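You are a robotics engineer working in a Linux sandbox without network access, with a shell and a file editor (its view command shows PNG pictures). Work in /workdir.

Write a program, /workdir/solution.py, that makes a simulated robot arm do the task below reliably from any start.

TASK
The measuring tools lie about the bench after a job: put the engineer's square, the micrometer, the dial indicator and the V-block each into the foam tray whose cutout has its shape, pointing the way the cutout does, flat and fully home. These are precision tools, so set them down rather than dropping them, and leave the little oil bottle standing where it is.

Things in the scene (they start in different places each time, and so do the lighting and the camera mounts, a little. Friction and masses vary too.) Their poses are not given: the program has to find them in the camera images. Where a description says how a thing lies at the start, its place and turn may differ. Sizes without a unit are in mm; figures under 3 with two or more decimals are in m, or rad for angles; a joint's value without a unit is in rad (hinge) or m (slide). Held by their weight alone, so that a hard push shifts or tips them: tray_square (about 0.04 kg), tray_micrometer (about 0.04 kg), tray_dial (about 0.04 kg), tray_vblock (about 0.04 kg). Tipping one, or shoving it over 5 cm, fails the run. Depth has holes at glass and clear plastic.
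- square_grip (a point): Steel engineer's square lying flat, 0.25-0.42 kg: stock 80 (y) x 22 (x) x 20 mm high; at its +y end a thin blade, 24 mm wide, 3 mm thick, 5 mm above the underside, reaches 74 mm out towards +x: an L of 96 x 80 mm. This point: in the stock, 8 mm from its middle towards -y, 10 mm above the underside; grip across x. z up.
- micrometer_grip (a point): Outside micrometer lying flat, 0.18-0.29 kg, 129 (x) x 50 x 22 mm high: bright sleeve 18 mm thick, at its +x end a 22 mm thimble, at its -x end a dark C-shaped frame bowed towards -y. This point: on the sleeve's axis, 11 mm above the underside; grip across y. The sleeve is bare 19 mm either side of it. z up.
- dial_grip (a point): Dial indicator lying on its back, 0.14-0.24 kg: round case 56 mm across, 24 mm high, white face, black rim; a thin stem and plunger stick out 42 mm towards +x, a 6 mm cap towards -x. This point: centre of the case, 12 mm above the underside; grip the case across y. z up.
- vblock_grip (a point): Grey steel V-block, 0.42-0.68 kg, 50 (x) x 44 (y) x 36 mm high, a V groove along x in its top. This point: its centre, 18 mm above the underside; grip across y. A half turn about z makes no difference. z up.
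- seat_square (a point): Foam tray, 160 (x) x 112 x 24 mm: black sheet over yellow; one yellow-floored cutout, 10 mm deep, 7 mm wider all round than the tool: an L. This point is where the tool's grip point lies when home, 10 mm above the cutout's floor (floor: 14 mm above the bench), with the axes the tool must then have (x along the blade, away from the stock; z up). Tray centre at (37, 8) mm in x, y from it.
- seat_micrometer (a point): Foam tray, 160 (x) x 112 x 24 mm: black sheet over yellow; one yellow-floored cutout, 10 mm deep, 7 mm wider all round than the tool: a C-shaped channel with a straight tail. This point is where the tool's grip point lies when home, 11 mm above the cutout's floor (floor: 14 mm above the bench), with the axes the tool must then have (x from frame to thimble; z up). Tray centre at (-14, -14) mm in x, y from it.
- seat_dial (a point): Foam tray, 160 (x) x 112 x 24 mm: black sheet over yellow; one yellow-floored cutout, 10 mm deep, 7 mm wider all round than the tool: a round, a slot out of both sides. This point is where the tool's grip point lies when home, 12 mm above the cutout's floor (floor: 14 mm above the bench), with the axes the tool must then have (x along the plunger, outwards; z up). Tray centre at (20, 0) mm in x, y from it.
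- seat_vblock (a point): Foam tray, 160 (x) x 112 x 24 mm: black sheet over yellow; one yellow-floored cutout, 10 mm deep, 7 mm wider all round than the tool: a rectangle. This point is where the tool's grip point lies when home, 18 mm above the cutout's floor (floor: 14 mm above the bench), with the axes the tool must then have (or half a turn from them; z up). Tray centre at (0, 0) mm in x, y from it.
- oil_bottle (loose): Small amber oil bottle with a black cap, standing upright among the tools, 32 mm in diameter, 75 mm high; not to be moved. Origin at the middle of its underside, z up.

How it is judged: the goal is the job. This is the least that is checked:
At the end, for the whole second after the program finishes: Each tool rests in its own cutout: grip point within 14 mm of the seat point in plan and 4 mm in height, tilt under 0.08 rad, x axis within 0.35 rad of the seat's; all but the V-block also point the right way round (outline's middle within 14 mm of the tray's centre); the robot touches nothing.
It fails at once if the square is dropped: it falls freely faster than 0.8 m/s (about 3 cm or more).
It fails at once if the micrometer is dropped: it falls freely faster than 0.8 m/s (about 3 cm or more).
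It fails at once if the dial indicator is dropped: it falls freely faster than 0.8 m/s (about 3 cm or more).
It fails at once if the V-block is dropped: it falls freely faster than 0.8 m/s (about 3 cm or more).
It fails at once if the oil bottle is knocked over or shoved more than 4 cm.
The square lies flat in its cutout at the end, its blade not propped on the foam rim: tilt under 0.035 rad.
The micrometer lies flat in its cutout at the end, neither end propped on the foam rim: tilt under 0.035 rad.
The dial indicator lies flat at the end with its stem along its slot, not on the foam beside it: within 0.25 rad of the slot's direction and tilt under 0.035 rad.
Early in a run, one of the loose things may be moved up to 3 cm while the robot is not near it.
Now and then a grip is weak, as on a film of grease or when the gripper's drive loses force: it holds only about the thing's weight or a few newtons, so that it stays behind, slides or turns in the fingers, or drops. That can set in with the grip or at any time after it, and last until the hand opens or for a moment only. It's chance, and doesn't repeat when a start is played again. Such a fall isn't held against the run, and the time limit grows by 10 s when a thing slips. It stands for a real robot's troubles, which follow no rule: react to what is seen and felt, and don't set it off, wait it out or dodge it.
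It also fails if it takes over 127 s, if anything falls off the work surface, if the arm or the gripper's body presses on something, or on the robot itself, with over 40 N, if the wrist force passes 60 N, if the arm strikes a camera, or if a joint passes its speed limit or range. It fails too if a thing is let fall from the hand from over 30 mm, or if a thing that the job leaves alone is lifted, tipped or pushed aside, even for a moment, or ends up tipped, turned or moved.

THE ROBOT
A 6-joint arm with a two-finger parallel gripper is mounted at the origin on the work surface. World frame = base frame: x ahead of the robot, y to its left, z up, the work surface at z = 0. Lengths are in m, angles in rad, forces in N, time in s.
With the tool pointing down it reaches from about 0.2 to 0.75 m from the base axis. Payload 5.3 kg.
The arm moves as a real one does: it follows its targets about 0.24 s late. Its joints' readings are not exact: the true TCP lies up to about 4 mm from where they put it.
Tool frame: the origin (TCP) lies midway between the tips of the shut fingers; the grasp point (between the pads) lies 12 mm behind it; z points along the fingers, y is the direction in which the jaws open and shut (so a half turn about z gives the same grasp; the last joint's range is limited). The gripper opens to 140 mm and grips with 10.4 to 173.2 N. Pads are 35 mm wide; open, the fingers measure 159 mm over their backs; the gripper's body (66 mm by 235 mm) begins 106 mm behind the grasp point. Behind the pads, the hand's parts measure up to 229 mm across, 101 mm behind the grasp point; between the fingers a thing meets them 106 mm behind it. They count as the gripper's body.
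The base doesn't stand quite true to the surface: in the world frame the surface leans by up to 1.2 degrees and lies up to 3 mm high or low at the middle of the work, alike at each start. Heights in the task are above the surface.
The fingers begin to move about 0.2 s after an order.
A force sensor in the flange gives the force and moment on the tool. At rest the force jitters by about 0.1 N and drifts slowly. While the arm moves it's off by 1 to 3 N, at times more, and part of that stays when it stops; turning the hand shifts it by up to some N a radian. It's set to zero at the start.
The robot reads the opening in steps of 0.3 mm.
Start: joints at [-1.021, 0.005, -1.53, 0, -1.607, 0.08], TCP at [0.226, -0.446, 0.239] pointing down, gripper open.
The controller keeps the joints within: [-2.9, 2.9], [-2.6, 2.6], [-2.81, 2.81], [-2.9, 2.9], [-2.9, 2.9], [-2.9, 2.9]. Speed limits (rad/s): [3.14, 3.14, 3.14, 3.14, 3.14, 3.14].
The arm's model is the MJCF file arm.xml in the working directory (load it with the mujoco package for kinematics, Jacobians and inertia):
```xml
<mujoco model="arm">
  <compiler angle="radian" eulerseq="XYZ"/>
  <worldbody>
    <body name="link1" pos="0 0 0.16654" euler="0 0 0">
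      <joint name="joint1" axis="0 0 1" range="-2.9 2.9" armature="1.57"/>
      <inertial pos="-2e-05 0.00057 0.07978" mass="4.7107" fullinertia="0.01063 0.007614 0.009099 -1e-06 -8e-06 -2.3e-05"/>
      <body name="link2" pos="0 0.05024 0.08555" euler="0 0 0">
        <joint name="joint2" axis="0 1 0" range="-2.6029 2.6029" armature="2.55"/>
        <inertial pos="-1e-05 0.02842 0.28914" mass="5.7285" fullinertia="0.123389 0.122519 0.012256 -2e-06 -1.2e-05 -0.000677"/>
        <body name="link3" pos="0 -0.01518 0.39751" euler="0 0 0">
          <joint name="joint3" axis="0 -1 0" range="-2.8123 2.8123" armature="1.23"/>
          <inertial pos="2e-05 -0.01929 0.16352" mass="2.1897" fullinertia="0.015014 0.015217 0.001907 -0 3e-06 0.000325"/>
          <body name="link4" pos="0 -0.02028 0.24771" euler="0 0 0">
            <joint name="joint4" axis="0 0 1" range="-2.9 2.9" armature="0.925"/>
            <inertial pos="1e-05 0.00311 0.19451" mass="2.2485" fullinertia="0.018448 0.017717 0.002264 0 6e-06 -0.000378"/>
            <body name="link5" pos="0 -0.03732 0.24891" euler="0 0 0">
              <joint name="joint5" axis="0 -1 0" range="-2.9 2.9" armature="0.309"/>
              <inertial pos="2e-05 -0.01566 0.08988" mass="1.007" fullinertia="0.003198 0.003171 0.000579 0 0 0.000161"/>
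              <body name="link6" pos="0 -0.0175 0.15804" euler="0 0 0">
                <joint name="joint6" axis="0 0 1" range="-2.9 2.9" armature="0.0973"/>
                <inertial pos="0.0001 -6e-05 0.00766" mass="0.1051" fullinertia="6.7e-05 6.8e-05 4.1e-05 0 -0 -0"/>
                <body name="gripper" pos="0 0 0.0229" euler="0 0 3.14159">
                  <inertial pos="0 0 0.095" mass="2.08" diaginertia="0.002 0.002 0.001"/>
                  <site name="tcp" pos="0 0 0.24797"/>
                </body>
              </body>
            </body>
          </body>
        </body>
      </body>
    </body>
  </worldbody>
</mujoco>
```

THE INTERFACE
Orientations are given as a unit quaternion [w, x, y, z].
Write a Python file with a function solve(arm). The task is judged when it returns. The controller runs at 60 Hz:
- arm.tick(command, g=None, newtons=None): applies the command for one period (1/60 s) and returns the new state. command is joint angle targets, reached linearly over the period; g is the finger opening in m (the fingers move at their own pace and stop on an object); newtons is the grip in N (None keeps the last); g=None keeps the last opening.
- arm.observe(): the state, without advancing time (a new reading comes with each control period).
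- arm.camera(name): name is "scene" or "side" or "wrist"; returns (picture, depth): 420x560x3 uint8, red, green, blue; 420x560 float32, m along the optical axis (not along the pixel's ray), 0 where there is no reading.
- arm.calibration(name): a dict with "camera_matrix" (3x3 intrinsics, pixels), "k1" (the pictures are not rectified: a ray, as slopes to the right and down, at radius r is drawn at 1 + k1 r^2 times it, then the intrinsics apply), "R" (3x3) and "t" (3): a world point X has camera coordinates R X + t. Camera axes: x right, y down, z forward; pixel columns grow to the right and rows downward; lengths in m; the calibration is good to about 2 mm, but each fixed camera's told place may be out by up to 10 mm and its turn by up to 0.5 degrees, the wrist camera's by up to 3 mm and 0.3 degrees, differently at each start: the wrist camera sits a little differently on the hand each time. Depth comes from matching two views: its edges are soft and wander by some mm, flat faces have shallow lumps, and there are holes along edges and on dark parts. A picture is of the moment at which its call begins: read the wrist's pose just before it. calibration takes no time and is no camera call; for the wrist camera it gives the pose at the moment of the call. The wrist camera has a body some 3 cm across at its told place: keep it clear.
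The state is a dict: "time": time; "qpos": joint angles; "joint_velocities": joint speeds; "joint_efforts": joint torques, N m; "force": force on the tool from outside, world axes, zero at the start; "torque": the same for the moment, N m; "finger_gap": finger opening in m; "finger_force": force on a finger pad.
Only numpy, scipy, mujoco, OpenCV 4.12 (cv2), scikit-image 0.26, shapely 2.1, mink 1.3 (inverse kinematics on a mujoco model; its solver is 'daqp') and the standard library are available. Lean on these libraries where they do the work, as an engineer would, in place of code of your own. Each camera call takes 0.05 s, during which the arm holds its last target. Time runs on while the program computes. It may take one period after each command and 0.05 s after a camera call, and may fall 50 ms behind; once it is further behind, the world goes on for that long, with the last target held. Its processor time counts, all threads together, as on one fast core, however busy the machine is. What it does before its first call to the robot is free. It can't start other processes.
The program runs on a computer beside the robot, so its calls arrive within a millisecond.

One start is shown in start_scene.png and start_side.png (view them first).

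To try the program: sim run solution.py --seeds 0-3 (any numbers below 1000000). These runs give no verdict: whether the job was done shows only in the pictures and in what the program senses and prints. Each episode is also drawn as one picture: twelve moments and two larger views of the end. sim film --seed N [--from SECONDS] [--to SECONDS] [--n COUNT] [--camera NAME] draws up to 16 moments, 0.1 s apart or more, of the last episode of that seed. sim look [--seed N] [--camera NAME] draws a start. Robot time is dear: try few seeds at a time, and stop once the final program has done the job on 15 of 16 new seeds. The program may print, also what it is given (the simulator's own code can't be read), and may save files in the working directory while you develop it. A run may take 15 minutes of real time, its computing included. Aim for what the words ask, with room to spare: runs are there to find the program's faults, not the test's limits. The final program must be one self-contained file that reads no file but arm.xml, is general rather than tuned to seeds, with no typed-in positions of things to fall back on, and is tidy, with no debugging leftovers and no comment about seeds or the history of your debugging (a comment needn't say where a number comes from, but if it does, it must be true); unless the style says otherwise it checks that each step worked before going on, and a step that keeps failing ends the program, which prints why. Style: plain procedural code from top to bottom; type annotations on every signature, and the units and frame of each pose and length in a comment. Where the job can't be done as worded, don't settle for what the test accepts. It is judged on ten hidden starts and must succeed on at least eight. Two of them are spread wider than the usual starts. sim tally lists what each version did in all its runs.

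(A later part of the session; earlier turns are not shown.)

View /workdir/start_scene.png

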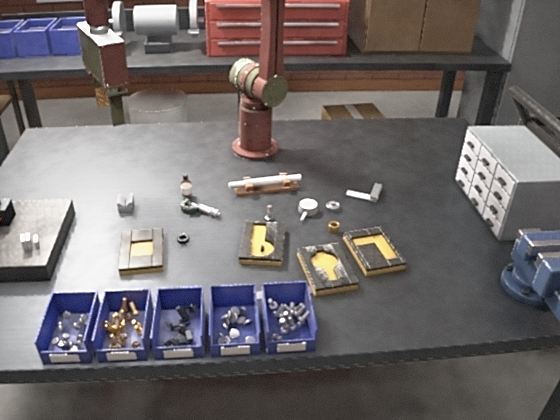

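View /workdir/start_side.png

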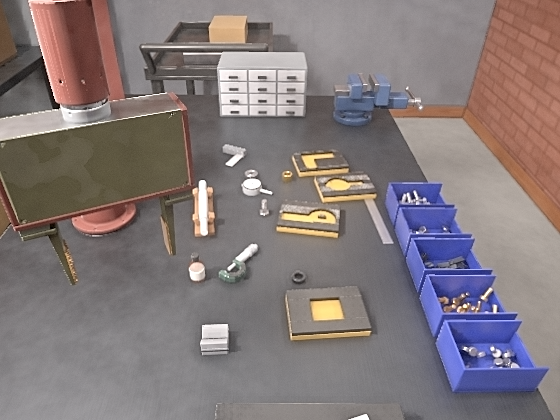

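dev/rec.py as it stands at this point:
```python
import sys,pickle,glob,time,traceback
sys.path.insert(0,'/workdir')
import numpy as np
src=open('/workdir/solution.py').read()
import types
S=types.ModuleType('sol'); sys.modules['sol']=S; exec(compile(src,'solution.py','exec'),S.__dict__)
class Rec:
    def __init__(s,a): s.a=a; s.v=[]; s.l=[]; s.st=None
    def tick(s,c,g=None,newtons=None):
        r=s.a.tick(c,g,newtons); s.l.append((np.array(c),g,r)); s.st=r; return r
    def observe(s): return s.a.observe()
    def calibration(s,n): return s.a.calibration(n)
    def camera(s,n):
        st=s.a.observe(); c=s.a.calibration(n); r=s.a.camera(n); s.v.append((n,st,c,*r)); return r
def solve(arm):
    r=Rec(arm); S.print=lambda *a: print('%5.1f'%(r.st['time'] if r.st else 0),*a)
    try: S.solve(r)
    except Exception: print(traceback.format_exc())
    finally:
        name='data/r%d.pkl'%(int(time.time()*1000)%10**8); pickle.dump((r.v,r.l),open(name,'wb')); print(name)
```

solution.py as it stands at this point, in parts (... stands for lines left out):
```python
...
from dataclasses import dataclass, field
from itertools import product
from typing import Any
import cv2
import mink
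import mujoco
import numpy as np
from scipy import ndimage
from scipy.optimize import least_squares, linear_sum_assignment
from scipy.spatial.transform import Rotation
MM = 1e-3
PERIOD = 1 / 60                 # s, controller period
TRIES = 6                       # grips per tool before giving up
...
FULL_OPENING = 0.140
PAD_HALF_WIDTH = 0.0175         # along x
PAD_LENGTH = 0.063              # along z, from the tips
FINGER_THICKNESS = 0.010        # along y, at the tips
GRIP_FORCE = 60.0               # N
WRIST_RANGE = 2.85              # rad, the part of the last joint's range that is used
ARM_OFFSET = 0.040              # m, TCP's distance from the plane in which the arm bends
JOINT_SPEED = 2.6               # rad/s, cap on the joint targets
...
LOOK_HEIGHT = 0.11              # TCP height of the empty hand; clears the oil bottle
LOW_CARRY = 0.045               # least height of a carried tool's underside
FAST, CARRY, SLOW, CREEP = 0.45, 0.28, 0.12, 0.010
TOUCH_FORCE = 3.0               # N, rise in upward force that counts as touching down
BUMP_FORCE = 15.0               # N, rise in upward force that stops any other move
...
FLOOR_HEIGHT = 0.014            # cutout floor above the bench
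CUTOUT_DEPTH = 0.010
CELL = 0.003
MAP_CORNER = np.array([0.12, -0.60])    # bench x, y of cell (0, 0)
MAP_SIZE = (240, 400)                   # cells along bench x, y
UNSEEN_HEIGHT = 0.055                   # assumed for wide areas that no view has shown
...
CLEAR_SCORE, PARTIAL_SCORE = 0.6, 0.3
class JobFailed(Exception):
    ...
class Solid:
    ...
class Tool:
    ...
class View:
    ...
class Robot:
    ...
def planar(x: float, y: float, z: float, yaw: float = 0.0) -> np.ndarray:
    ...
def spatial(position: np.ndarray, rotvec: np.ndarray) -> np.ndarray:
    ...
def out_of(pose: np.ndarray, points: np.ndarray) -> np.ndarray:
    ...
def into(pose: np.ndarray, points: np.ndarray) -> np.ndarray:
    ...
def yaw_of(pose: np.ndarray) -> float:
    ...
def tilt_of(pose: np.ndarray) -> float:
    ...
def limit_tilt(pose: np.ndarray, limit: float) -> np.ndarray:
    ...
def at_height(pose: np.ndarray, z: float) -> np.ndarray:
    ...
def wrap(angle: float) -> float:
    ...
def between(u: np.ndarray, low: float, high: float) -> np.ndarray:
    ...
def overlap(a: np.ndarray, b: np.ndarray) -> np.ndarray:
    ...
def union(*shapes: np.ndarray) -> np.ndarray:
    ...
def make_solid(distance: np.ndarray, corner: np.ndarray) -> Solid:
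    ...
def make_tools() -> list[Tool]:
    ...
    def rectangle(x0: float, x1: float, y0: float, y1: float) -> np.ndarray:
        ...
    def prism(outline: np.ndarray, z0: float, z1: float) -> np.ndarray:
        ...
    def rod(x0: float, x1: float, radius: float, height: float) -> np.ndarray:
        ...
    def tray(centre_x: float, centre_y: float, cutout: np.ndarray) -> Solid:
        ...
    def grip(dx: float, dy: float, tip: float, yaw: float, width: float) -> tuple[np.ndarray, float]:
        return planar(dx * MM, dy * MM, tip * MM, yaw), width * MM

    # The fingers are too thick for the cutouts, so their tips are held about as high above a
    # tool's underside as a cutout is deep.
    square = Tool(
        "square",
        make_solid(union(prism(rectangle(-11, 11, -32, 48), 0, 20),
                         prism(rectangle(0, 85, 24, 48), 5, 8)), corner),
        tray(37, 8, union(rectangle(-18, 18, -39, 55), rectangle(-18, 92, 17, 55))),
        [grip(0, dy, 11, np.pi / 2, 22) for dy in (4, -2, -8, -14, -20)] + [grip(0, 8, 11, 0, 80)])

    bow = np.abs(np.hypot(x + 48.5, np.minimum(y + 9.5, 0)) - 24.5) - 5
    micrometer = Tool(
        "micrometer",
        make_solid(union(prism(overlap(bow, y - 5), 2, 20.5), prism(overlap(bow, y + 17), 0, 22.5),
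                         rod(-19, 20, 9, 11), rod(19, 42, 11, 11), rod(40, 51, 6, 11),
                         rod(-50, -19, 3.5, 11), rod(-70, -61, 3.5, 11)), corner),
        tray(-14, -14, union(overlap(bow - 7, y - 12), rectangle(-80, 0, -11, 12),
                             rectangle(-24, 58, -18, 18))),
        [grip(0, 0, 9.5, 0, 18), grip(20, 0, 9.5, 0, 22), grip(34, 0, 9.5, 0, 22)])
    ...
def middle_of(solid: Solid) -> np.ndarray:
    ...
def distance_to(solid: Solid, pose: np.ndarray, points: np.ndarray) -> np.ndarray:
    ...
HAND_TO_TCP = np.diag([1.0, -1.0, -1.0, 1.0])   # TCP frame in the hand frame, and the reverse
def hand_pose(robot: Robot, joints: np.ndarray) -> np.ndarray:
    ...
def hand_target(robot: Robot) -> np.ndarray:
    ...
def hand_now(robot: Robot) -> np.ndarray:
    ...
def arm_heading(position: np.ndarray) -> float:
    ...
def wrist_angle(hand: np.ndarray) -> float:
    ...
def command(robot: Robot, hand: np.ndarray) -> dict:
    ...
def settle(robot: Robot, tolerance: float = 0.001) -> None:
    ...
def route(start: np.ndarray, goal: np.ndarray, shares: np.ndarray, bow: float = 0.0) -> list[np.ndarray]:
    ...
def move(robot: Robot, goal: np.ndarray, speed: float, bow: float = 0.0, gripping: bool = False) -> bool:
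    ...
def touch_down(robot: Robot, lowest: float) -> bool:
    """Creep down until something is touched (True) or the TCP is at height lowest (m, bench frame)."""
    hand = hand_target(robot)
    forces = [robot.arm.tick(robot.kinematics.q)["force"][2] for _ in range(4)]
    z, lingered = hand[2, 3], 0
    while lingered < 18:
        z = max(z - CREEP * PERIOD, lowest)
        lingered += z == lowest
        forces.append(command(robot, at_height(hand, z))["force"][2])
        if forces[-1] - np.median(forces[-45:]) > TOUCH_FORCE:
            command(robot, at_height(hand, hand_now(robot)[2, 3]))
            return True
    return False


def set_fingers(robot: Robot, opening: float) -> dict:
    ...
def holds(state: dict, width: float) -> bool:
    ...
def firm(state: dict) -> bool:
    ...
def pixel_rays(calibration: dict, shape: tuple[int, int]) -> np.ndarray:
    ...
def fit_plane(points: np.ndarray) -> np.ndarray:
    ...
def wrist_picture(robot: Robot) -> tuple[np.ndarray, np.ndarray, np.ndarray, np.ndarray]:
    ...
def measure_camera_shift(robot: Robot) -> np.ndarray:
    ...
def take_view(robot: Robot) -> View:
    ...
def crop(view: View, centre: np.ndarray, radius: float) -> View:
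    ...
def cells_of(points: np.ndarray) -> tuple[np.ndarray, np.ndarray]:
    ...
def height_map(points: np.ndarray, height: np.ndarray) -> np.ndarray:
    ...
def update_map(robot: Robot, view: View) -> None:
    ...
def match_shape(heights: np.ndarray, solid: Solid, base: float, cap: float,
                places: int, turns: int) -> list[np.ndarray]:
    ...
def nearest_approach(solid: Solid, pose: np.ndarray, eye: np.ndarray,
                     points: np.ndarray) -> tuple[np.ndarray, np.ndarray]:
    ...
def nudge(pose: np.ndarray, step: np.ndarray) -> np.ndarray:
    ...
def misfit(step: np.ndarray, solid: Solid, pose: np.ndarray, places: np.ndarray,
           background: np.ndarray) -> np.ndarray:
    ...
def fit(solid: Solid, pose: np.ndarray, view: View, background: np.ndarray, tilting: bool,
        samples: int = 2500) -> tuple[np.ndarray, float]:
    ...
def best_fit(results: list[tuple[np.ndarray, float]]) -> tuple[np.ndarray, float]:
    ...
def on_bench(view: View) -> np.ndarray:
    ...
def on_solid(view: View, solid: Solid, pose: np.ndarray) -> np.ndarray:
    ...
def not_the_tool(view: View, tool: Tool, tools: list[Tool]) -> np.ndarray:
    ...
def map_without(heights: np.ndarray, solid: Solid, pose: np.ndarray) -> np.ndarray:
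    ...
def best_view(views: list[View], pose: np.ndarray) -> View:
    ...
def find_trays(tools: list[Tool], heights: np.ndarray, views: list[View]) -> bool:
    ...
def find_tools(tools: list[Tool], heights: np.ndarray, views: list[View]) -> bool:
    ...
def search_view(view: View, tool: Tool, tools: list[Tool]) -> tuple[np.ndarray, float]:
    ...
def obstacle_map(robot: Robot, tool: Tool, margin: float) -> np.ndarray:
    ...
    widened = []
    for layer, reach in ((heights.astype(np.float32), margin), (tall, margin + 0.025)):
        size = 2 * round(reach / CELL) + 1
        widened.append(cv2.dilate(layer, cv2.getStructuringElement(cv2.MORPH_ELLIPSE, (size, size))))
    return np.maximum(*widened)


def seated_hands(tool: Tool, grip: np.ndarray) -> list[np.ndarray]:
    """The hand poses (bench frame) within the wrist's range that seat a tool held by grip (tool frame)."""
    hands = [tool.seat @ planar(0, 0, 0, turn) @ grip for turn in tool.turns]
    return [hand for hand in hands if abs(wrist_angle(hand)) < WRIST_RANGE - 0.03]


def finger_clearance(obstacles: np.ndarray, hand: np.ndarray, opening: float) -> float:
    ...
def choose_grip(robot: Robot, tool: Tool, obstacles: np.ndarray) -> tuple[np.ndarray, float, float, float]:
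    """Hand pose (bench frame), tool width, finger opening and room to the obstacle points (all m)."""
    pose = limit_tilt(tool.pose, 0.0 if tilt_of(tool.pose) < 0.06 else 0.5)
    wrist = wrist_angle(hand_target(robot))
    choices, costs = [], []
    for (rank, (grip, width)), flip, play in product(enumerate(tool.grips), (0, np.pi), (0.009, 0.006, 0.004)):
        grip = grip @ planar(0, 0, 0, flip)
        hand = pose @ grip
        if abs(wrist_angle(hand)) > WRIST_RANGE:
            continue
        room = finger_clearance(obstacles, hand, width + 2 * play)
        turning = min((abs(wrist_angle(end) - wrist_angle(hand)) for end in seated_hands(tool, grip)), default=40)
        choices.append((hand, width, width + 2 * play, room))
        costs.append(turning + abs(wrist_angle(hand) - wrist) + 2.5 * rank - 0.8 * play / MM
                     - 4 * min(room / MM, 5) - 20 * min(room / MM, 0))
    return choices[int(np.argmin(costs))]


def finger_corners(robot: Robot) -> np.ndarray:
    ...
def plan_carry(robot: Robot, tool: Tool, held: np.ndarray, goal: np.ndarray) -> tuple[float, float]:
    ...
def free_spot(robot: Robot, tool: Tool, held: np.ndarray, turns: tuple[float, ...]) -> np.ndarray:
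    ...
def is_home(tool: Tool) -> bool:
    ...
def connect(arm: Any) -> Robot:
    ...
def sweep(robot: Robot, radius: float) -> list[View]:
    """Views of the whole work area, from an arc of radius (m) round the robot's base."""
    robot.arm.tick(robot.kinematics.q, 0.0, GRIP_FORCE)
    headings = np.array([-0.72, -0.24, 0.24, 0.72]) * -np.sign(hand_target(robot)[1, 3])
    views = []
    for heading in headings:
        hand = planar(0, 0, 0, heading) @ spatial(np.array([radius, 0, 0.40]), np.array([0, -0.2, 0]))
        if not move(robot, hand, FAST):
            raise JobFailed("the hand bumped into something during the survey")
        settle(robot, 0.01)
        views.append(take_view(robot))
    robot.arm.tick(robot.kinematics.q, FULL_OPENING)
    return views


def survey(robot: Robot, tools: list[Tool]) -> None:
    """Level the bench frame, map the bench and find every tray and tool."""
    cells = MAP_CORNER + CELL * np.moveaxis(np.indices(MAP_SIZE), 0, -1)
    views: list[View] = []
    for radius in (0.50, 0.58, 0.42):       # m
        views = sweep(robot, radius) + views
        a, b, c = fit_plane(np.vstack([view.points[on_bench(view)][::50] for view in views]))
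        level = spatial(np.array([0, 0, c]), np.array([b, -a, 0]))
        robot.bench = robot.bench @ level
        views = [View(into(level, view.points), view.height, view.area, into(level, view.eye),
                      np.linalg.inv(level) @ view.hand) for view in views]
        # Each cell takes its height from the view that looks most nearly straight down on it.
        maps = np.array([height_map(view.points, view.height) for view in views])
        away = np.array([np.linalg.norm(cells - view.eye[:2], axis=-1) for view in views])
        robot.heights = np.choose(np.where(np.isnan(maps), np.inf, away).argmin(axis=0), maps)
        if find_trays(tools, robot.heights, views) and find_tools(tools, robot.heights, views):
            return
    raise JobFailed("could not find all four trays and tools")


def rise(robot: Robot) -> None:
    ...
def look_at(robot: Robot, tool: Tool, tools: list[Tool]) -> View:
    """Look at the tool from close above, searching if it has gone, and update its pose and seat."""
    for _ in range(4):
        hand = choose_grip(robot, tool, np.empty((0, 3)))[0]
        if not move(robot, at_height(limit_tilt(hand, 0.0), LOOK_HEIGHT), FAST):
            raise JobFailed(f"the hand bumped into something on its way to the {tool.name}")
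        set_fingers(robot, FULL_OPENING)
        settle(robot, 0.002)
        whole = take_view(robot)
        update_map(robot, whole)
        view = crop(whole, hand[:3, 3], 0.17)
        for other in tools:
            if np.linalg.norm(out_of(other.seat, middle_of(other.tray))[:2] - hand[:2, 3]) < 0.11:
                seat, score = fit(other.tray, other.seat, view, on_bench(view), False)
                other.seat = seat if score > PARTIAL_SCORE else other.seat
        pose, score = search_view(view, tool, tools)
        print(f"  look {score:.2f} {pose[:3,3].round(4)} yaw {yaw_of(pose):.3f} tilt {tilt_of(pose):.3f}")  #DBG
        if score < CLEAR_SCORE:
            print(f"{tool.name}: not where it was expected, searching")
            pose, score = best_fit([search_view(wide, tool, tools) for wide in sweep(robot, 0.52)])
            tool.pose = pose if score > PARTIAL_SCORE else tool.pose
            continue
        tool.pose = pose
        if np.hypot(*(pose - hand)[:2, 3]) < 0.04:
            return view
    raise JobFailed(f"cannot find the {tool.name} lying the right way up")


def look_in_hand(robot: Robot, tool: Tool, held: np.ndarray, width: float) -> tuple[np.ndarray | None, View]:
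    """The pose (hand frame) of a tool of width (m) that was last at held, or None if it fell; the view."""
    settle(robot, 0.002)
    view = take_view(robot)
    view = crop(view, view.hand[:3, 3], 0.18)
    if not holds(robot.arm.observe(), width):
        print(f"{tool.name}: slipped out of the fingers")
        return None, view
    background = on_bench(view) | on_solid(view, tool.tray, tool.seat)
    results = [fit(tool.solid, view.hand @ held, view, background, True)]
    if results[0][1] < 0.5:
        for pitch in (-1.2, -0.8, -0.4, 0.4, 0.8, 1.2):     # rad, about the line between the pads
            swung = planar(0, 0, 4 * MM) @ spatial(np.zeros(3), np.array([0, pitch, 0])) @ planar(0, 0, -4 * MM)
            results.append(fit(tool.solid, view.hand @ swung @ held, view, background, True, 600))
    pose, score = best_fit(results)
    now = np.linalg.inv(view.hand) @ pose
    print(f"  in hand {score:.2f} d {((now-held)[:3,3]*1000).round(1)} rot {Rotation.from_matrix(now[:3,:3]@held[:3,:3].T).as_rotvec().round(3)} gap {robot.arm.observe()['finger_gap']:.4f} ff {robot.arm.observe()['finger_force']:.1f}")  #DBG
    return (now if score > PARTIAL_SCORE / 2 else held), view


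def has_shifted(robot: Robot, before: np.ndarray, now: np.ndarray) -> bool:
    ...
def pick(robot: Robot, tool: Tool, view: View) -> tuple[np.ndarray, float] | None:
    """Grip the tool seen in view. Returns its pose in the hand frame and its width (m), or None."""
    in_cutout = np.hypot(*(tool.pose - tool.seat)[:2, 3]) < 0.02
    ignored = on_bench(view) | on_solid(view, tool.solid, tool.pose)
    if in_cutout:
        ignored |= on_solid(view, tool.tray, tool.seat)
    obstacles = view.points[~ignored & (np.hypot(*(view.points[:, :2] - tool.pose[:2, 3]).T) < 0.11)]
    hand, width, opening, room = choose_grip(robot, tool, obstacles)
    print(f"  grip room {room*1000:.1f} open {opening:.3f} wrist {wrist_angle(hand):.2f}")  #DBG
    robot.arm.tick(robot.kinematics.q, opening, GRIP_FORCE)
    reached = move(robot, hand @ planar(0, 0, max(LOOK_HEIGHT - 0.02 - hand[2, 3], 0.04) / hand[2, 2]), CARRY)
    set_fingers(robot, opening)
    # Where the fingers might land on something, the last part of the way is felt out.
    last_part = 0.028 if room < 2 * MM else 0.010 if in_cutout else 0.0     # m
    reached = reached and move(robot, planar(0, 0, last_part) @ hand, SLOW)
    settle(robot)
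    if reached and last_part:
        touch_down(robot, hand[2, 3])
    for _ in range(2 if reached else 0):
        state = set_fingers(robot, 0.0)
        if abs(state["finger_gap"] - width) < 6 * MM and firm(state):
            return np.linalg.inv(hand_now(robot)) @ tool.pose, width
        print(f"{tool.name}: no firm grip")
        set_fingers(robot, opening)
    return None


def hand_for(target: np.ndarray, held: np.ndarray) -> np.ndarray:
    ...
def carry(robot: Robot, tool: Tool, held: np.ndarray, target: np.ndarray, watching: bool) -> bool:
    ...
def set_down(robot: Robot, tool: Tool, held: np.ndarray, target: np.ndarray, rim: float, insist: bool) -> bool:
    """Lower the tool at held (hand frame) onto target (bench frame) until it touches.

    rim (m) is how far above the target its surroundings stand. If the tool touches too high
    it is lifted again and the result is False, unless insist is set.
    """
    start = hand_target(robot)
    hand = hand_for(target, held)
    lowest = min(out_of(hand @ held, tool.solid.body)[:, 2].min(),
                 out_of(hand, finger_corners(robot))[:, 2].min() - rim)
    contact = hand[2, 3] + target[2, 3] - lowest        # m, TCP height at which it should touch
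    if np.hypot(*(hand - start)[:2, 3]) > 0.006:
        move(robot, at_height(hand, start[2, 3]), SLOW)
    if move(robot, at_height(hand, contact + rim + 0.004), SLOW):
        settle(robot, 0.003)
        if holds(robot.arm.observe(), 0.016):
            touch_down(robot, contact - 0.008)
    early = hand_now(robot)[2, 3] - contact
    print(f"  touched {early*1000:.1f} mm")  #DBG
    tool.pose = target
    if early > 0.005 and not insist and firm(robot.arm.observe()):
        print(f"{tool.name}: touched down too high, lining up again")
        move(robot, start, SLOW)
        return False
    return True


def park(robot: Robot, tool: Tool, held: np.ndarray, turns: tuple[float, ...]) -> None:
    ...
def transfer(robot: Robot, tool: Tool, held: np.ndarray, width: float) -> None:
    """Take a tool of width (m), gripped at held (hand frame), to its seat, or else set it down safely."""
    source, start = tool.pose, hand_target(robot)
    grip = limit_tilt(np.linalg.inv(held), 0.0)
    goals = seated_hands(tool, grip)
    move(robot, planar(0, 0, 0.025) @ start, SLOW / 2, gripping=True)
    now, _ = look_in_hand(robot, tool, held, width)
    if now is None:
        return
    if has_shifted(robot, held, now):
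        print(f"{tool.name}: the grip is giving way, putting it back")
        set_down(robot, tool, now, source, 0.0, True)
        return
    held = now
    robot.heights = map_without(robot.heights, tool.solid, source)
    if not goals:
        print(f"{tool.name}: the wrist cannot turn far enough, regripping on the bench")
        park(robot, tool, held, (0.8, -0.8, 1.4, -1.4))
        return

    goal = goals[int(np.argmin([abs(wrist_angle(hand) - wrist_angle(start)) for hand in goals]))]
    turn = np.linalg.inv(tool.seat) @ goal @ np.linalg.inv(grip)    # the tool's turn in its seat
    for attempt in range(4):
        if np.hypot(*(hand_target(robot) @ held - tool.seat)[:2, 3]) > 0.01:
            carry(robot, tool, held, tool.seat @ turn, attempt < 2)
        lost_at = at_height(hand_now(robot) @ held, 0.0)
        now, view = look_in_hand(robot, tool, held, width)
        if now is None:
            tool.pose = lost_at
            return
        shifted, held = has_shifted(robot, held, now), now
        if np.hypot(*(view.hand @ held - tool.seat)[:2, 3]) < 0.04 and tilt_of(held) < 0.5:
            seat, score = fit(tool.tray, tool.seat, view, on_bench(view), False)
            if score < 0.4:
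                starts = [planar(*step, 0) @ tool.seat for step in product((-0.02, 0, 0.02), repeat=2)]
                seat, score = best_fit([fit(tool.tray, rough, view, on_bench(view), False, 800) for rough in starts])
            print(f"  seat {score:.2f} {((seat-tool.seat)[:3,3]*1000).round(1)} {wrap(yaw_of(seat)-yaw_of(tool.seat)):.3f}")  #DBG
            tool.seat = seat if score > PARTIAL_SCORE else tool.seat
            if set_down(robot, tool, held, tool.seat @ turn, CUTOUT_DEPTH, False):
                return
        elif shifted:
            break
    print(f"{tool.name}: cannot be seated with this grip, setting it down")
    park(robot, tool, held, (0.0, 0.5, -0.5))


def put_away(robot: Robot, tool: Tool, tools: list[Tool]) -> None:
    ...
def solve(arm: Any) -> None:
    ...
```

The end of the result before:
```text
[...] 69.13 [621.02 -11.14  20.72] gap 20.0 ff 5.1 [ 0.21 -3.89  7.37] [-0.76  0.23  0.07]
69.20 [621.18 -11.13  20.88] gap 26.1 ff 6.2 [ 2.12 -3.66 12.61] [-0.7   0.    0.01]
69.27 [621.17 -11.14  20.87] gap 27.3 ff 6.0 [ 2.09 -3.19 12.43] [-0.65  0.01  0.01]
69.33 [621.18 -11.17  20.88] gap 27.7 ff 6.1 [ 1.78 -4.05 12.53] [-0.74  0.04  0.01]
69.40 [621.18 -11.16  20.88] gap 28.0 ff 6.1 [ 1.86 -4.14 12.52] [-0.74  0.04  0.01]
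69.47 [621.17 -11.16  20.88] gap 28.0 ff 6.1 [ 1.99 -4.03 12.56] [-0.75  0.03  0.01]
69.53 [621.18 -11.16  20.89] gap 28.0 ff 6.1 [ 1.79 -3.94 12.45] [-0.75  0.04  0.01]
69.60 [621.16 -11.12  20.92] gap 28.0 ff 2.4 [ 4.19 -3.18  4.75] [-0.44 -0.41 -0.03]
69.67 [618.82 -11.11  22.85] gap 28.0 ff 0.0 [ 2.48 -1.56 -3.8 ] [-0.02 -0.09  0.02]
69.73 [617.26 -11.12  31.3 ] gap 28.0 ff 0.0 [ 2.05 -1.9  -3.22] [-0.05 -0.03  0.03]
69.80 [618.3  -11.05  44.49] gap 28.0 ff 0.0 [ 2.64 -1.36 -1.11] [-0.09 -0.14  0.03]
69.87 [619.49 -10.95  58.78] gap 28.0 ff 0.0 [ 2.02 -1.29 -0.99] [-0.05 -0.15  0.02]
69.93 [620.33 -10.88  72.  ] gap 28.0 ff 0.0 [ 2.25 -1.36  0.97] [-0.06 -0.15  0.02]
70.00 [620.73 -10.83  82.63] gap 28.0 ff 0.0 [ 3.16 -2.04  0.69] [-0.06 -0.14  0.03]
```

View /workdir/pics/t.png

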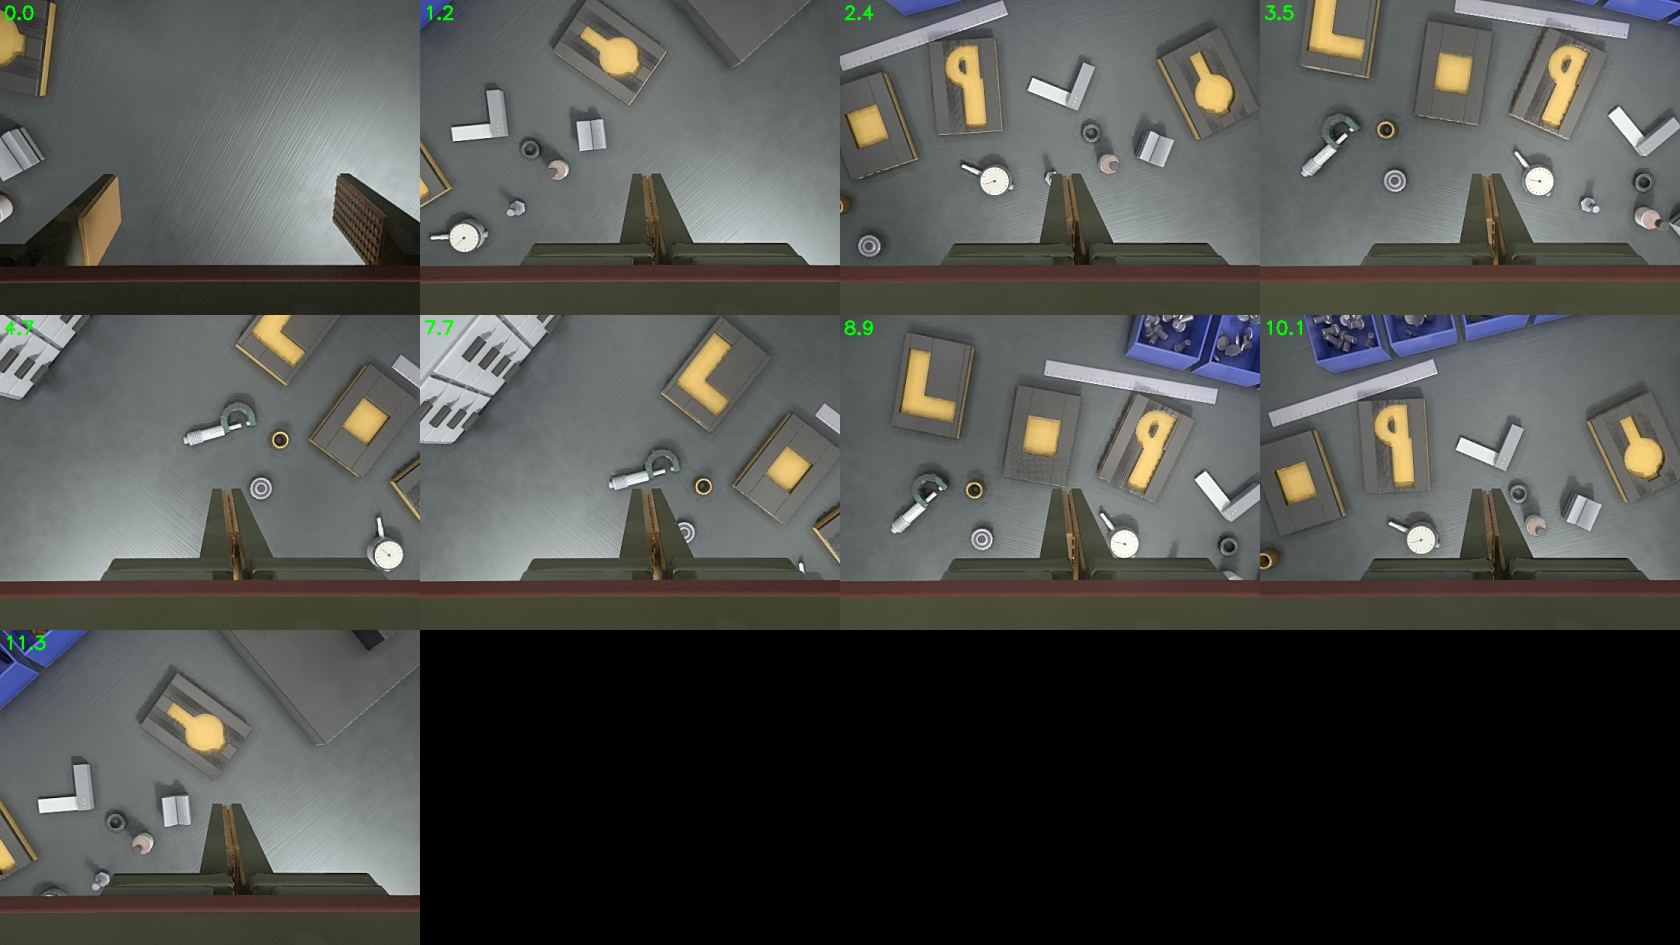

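```bash
cd /workdir; cat > dev/ed.py <<'E'
s=open('solution.py').read()
def rep(a,b):
    global s
    assert s.count(a)==1,(s.count(a),a); s=s.replace(a,b)
def section(a,b,new):
    global s
    i=s.index(a); j=s.index(b,i); s=s[:i]+new+s[j:]
def save(): open('solution.py','w').write(s)
E
python - <<'E'
exec(open('dev/ed.py').read())
rep("[grip(0, 0, 9.5, 0, 18), grip(20, 0, 9.5, 0, 22), grip(34, 0, 9.5, 0, 22)])","[grip(0, 0, 10, 0, 18), grip(20, 0, 10, 0, 22), grip(34, 0, 10, 0, 22)])")
rep("command(robot, at_height(hand, hand_now(robot)[2, 3]))","command(robot, at_height(hand, hand_now(robot)[2, 3] + 0.3 * MM))")
rep("(0.50, 0.58, 0.42)","(0.54, 0.44, 0.60)")
rep("[radius, 0, 0.40]","[radius, 0, 0.43]")
rep("sweep(robot, 0.52)","sweep(robot, 0.52)")
section("    results = [fit(tool.solid, view.hand @ held","    now = np.linalg.inv(view.hand) @ pose",'''    # The fingers can hide the parts that show a tilt, so a new tilt must fit clearly better.
    pose, score = fit(tool.solid, view.hand @ held, view, background, False)
    results = [(pose, score + 0.04), fit(tool.solid, pose, view, background, True)]
    if best_fit(results)[1] < 0.4:
        for pitch in (-1.2, -0.8, -0.4, 0.4, 0.8, 1.2):     # rad, about the line between the pads
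            swung = planar(0, 0, 4 * MM) @ spatial(np.zeros(3), np.array([0, pitch, 0])) @ planar(0, 0, -4 * MM)
            results.append(fit(tool.solid, view.hand @ swung @ held, view, background, True, 600))
    print("  ", [round(r[1], 2) for r in results])  #DBG
    pose, score = best_fit(results)
''')
rep("            return np.linalg.inv(hand_now(robot)) @ tool.pose, width","            return np.linalg.inv(hand_now(robot)) @ resting_pose(tool), width")
rep("    pose = limit_tilt(tool.pose, 0.0 if tilt_of(tool.pose) < 0.06 else 0.5)\n","    pose = limit_tilt(resting_pose(tool), 0.5)\n")
rep("def seated_hands(",'''def resting_pose(tool: Tool) -> np.ndarray:
    """The tool's pose (bench frame), made level if its tilt is within the error of the fit."""
    return limit_tilt(tool.pose, 0.0) if tilt_of(tool.pose) < 0.05 else tool.pose


def seated_hands(''')
rep("if move(robot, at_height(hand, contact + rim + 0.004), SLOW):","if move(robot, at_height(hand, min(contact + rim + 0.004, start[2, 3])), SLOW):")
rep("if score < 0.4:","if score < PARTIAL_SCORE:")
rep("""            if set_down(robot, tool, held, tool.seat @ turn, CUTOUT_DEPTH, False):
                return
""","""            if set_down(robot, tool, held, tool.seat @ turn, CUTOUT_DEPTH, False):
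                return
""")
rep("for attempt in range(4):\n        if np.hypot","for attempt in range(3):\n        if np.hypot")
rep("source, start = tool.pose, hand_target(robot)","source, start = limit_tilt(tool.pose, 0.0), hand_target(robot)")
save()
E
sim run dev/rec.py --seeds 2,5,6,7,8,9 > /tmp/o; grep -v "look \|carry\|seat 0\|grip room" /tmp/o
```

```text
seed 2: ran (69.11 s, 9.46 s of it while the program computed)
  peaks (forces smoothed over 0.04 s; joint_speed as a share of its limit): {'wrist_N': 5.99, 'joint_speed': 0.76}
  printed:
      5.0 tray fit scores: [0.84 0.85 0.83 0.8 ]
      5.0 tool fit scores: [0.96 0.8  0.95 1.04]
     14.4    [0.62, 0.58]
     14.4   in hand 0.62 d [-0.1 -0.   0.2] rot [ 0.     0.    -0.011] gap 0.0216 ff 60.0
     18.3    [0.62, 0.58]
     18.3   in hand 0.62 d [ 0.4  0.2 -0. ] rot [-0.    -0.     0.004] gap 0.0216 ff 60.0
     21.1   touched 0.9 mm
     23.0 square: home at 23.6 s, 0.4 mm from the seat, tilt 0.004 rad
     29.6    [0.99, 0.95]
     29.6   in hand 0.99 d [-0.1  0.4  0.5] rot [-0.    -0.    -0.006] gap 0.0439 ff 60.0
     31.9    [0.99, 0.95]
     31.9   in hand 0.99 d [-0.   0.  -0.1] rot [0.    0.    0.004] gap 0.0439 ff 60.0
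     34.7   touched 0.3 mm
     36.4 V-block: home at 37.0 s, 0.7 mm from the seat, tilt 0.007 rad
     43.0    [0.45, 0.42]
     43.0   in hand 0.45 d [0.7 0.1 0.6] rot [-0.     0.    -0.009] gap 0.0165 ff 59.7
     46.5    [0.45, 0.42]
     46.5   in hand 0.45 d [ 0.3 -0.1 -0. ] rot [ 0.    -0.     0.002] gap 0.0165 ff 59.7
     49.4   touched -0.6 mm
     51.3 micrometer: home at 52.0 s, 0.7 mm from the seat, tilt 0.018 rad
     58.3    [0.91, 0.87]
     58.3   in hand 0.91 d [-0.3 -0.   0.3] rot [ 0.     0.    -0.006] gap 0.0550 ff 60.0
     62.2    [0.88, 0.84]
     62.2   in hand 0.88 d [-0.1 -0.1 -0.1] rot [-0.    -0.     0.002] gap 0.0550 ff 60.0
     65.3   touched 1.3 mm
     67.0 dial indicator: home at 67.7 s, 0.5 mm from the seat, tilt 0.002 rad
     67.0 all four tools are home
    data/r24287690.pkl
seed 5: ran (74.18 s, 10.2 s of it while the program computed)
  peaks (forces smoothed over 0.04 s; joint_speed as a share of its limit): {'wrist_N': 7.12, 'joint_speed': 0.79}
  printed:
      5.0 tray fit scores: [0.84 0.84 0.85 0.8 ]
      5.0 tool fit scores: [1.09 0.82 1.   0.96]
     13.8    [0.44, 0.41]
     13.8   in hand 0.44 d [ 0.3  0.1 -0.4] rot [-0.     0.     0.003] gap 0.0165 ff 59.4
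     17.7    [0.44, 0.41]
     17.7   in hand 0.44 d [0.5 0.  0.1] rot [-0.     0.     0.001] gap 0.0165 ff 59.4
     20.5   touched -0.0 mm
     22.4 micrometer: home at 23.1 s, 1.0 mm from the seat, tilt 0.015 rad
     29.6    [0.98, 0.94]
     29.6   in hand 0.98 d [-0.1  0.2 -0.4] rot [-0.     0.    -0.006] gap 0.0439 ff 60.0
     31.9    [0.98, 0.94]
     31.9   in hand 0.98 d [-0.1  0.  -0.1] rot [ 0. -0.  0.] gap 0.0439 ff 60.0
     34.7   touched -0.1 mm
     36.5 V-block: home at 37.1 s, 0.6 mm from the seat, tilt 0.003 rad
     42.0    [0.89, 0.85]
     42.0   in hand 0.89 d [-0.2  0.2 -0.5] rot [-0.     0.    -0.008] gap 0.0219 ff 7.1
     42.0 square: the grip is giving way, putting it back
     43.9   touched -7.6 mm
     50.5    [0.86, 0.82]
     50.5   in hand 0.86 d [-0.1 -0.  -0.5] rot [ 0.     0.    -0.003] gap 0.0216 ff 60.0
     52.8    [0.85, 0.81]
     52.8   in hand 0.85 d [-0.1 -0.4 -0. ] rot [ 0.     0.    -0.001] gap 0.0216 ff 60.0
     55.7   touched 0.3 mm
     57.6 square: home at 58.2 s, 1.0 mm from the seat, tilt 0.002 rad
     63.6    [0.85, 0.81]
     63.6   in hand 0.85 d [-0.4 -0.  -0.6] rot [-0.    -0.     0.015] gap 0.0550 ff 60.0
     67.6    [0.84, 0.8]
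     67.6   in hand 0.84 d [ 0.   0.1 -0. ] rot [ 0.     0.    -0.008] gap 0.0550 ff 60.0
     70.4   touched 0.7 mm
     72.1 dial indicator: home at 72.8 s, 1.1 mm from the seat, tilt 0.005 rad
     72.1 all four tools are home
    data/r24299458.pkl
seed 6: ran (65.63 s, 10.0 s of it while the program computed)
  peaks (forces smoothed over 0.04 s; joint_speed as a share of its limit): {'wrist_N': 6.67, 'joint_speed': 0.7}
  printed:
      5.0 tray fit scores: [0.82 0.84 0.77 0.81]
      5.0 tool fit scores: [1.   0.79 0.98 0.74]
     14.6    [0.98, 0.94]
     14.6   in hand 0.98 d [-0.3  0.1 -0.4] rot [ 0.     0.    -0.005] gap 0.0439 ff 59.9
     18.3    [0.97, 0.93]
     18.3   in hand 0.97 d [ 0.  -0.1 -0.1] rot [-0.    -0.     0.001] gap 0.0439 ff 59.9
     21.2   touched -0.0 mm
     23.0 V-block: home at 23.6 s, 0.6 mm from the seat, tilt 0.007 rad
     28.9    [0.62, 0.58]
     28.9   in hand 0.62 d [ 0.   0.4 -0.4] rot [-0.    -0.    -0.005] gap 0.0216 ff 60.0
     31.6    [0.62, 0.58]
     31.6   in hand 0.62 d [0.1 0.1 0.1] rot [-0.    -0.    -0.003] gap 0.0216 ff 60.0
     34.4   touched 0.4 mm
     36.3 square: home at 36.9 s, 0.7 mm from the seat, tilt 0.001 rad
     42.2    [0.81, 0.78]
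     42.2   in hand 0.81 d [ 0.5  0.  -0.4] rot [-0.     0.     0.002] gap 0.0162 ff 59.5
     44.9    [0.79, 0.77]
     44.9   in hand 0.79 d [-0.   0.3  0. ] rot [ 0.    -0.    -0.004] gap 0.0162 ff 59.5
     47.9   touched -0.3 mm
     49.8 micrometer: home at 50.5 s, 0.5 mm from the seat, tilt 0.019 rad
     56.8    [0.89, 0.85]
     56.8   in hand 0.89 d [-0.2 -0.2 -0.3] rot [-0.     0.    -0.005] gap 0.0550 ff 60.0
     59.0    [0.89, 0.85]
     59.0   in hand 0.89 d [ 0.1 -0.  -0. ] rot [ 0.    -0.     0.002] gap 0.0550 ff 60.0
     61.8   touched 0.9 mm
     63.5 dial indicator: home at 64.2 s, 1.4 mm from the seat, tilt 0.007 rad
     63.5 all four tools are home
    data/r24286053.pkl
seed 7: ran (68.52 s, 9.77 s of it while the program computed)
  peaks (forces smoothed over 0.04 s; joint_speed as a share of its limit): {'wrist_N': 6.88, 'joint_speed': 0.79}
  printed:
      5.0 tray fit scores: [0.82 0.86 0.84 0.77]
      5.0 tool fit scores: [1.11 0.85 0.63 1.03]
     14.5    [0.99, 0.95]
     14.5   in hand 0.99 d [ 0.6  0.3 -0.1] rot [-0.    -0.    -0.008] gap 0.0439 ff 59.7
     17.6    [0.99, 0.95]
     17.6   in hand 0.99 d [-0.1  0.  -0. ] rot [-0.    -0.    -0.004] gap 0.0439 ff 59.7
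     20.4   touched 0.2 mm
     22.2 V-block: home at 22.8 s, 0.9 mm from the seat, tilt 0.007 rad
     28.6    [0.86, 0.82]
     28.6   in hand 0.86 d [ 0.5 -0.1 -0.2] rot [-0.     0.     0.006] gap 0.0216 ff 60.0
     32.0    [0.86, 0.82]
     32.0   in hand 0.86 d [-0.   0.4 -0.1] rot [ 0.    -0.    -0.001] gap 0.0216 ff 60.0
     35.0   touched 0.4 mm
     36.9 square: home at 37.5 s, 0.5 mm from the seat, tilt 0.001 rad
     43.5    [0.9, 0.86]
     43.5   in hand 0.90 d [ 0.7  0.5 -0.1] rot [ 0.    -0.    -0.003] gap 0.0550 ff 60.0
     46.6    [0.89, 0.85]
     46.6   in hand 0.89 d [-0.2 -0.   0. ] rot [-0.     0.     0.003] gap 0.0550 ff 60.0
     49.4   touched 1.1 mm
     51.1 dial indicator: home at 51.7 s, 0.6 mm from the seat, tilt 0.010 rad
     57.9    [0.46, 0.42]
     57.9   in hand 0.46 d [ 0.6 -0.1  0.2] rot [ 0.    -0.     0.003] gap 0.0165 ff 59.8
     61.4    [0.45, 0.41]
     61.4   in hand 0.45 d [-0.1 -0.1  0. ] rot [ 0. -0.  0.] gap 0.0165 ff 59.8
     64.6   touched -0.3 mm
     66.5 micrometer: home at 67.1 s, 0.9 mm from the seat, tilt 0.005 rad
     66.5 all four tools are home
    data/r24288147.pkl
seed 8: ran (67.85 s, 9.83 s of it while the program computed)
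  peaks (forces smoothed over 0.04 s; joint_speed as a share of its limit): {'wrist_N': 5.91, 'joint_speed': 0.74}
  printed:
      5.0 tray fit scores: [0.85 0.83 0.83 0.82]
      5.0 tool fit scores: [0.97 0.68 0.96 0.72]
     14.9    [0.8, 0.78]
     14.9   in hand 0.80 d [ 0.6 -0.1 -0.3] rot [-0.     0.     0.002] gap 0.0165 ff 59.4
     19.0    [0.79, 0.77]
     19.0   in hand 0.79 d [-0.   0.1 -0.1] rot [ 0.    -0.    -0.003] gap 0.0165 ff 59.4
     22.2   touched -0.4 mm
     24.1 micrometer: home at 24.8 s, 0.3 mm from the seat, tilt 0.018 rad
     30.6    [0.61, 0.57]
     30.6   in hand 0.61 d [-0.1  0.4 -0.2] rot [ 0.    -0.    -0.013] gap 0.0216 ff 60.0
     32.8    [0.61, 0.57]
     32.8   in hand 0.61 d [ 0.   0.  -0.1] rot [-0.     0.     0.002] gap 0.0216 ff 60.0
     35.6   touched 0.7 mm
     37.4 square: home at 38.1 s, 0.2 mm from the seat, tilt 0.007 rad
     43.4    [0.89, 0.85]
     43.4   in hand 0.89 d [-0.  -0.1 -0.2] rot [-0.     0.     0.004] gap 0.0550 ff 60.0
     47.1    [0.88, 0.85]
     47.1   in hand 0.88 d [0.  0.2 0. ] rot [ 0.    -0.    -0.005] gap 0.0550 ff 60.0
     50.0   touched 0.9 mm
     51.7 dial indicator: home at 52.3 s, 0.7 mm from the seat, tilt 0.007 rad
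     57.4    [0.98, 0.94]
     57.4   in hand 0.98 d [ 0.1  0.4 -0.3] rot [0.    0.    0.011] gap 0.0439 ff 59.8
     61.2    [0.97, 0.93]
     61.2   in hand 0.97 d [ 0.1 -0.1 -0. ] rot [-0.    -0.    -0.001] gap 0.0439 ff 59.8
     64.1   touched 0.2 mm
     65.9 V-block: home at 66.5 s, 0.4 mm from the seat, tilt 0.005 rad
     65.9 all four tools are home
    data/r24361399.pkl
seed 9: ran (67.71 s, 10.06 s of it while the program computed)
  peaks (forces smoothed over 0.04 s; joint_speed as a share of its limit): {'wrist_N': 7.42, 'joint_speed': 0.76}
  printed:
      5.0 tray fit scores: [0.8  0.84 0.83 0.83]
      5.0 tool fit scores: [1.1  0.81 0.88 1.1 ]
     15.0    [0.89, 0.86]
     15.0   in hand 0.89 d [-0.   0.3 -0.2] rot [ 0.    -0.    -0.012] gap 0.0550 ff 60.0
     18.9    [0.89, 0.85]
     18.9   in hand 0.89 d [ 0.1  0.1 -0.1] rot [-0.     0.     0.004] gap 0.0550 ff 60.0
     21.9   touched 0.7 mm
     23.6 dial indicator: home at 24.2 s, 0.5 mm from the seat, tilt 0.008 rad
     29.6    [0.6, 0.56]
     29.6   in hand 0.60 d [-0.6  0.4 -0.2] rot [ 0.     0.    -0.009] gap 0.0216 ff 60.0
     34.0    [0.59, 0.55]
     34.0   in hand 0.59 d [ 0.1 -0.5 -0. ] rot [-0.    -0.     0.004] gap 0.0216 ff 60.0
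     37.1   touched 0.6 mm
     39.0 square: home at 39.7 s, 0.6 mm from the seat, tilt 0.006 rad
     46.1    [0.8, 0.76]
     46.1   in hand 0.80 d [-0.6 -0.1 -0.4] rot [-0.  0. -0.] gap 0.0162 ff 59.3
     48.0    [0.79, 0.75]
     48.0   in hand 0.79 d [ 0.2 -0.1 -0. ] rot [ 0.    -0.     0.003] gap 0.0162 ff 59.3
     51.0   touched -0.2 mm
     52.9 micrometer: home at 53.5 s, 0.3 mm from the seat, tilt 0.006 rad
     58.9    [0.99, 0.95]
     58.9   in hand 0.99 d [-0.6  0.6 -0.2] rot [-0.    -0.    -0.001] gap 0.0439 ff 60.0
     61.1    [0.98, 0.94]
     61.1   in hand 0.98 d [-0.1 -0.  -0.1] rot [-0.    -0.    -0.001] gap 0.0439 ff 60.0
     63.9   touched 0.0 mm
     65.7 V-block: home at 66.3 s, 0.3 mm from the seat, tilt 0.004 rad
     65.7 all four tools are home
    data/r24362893.pkl
seed 2 drawn, picture: /workdir/pics/film_15_2.png
seed 5 drawn, picture: /workdir/pics/film_15_5.png
seed 6 drawn, picture: /workdir/pics/film_15_6.png
seed 7 drawn, picture: /workdir/pics/film_15_7.png
seed 8 drawn, picture: /workdir/pics/film_15_8.png
seed 9 drawn, picture: /workdir/pics/film_15_9.png
6 run
```

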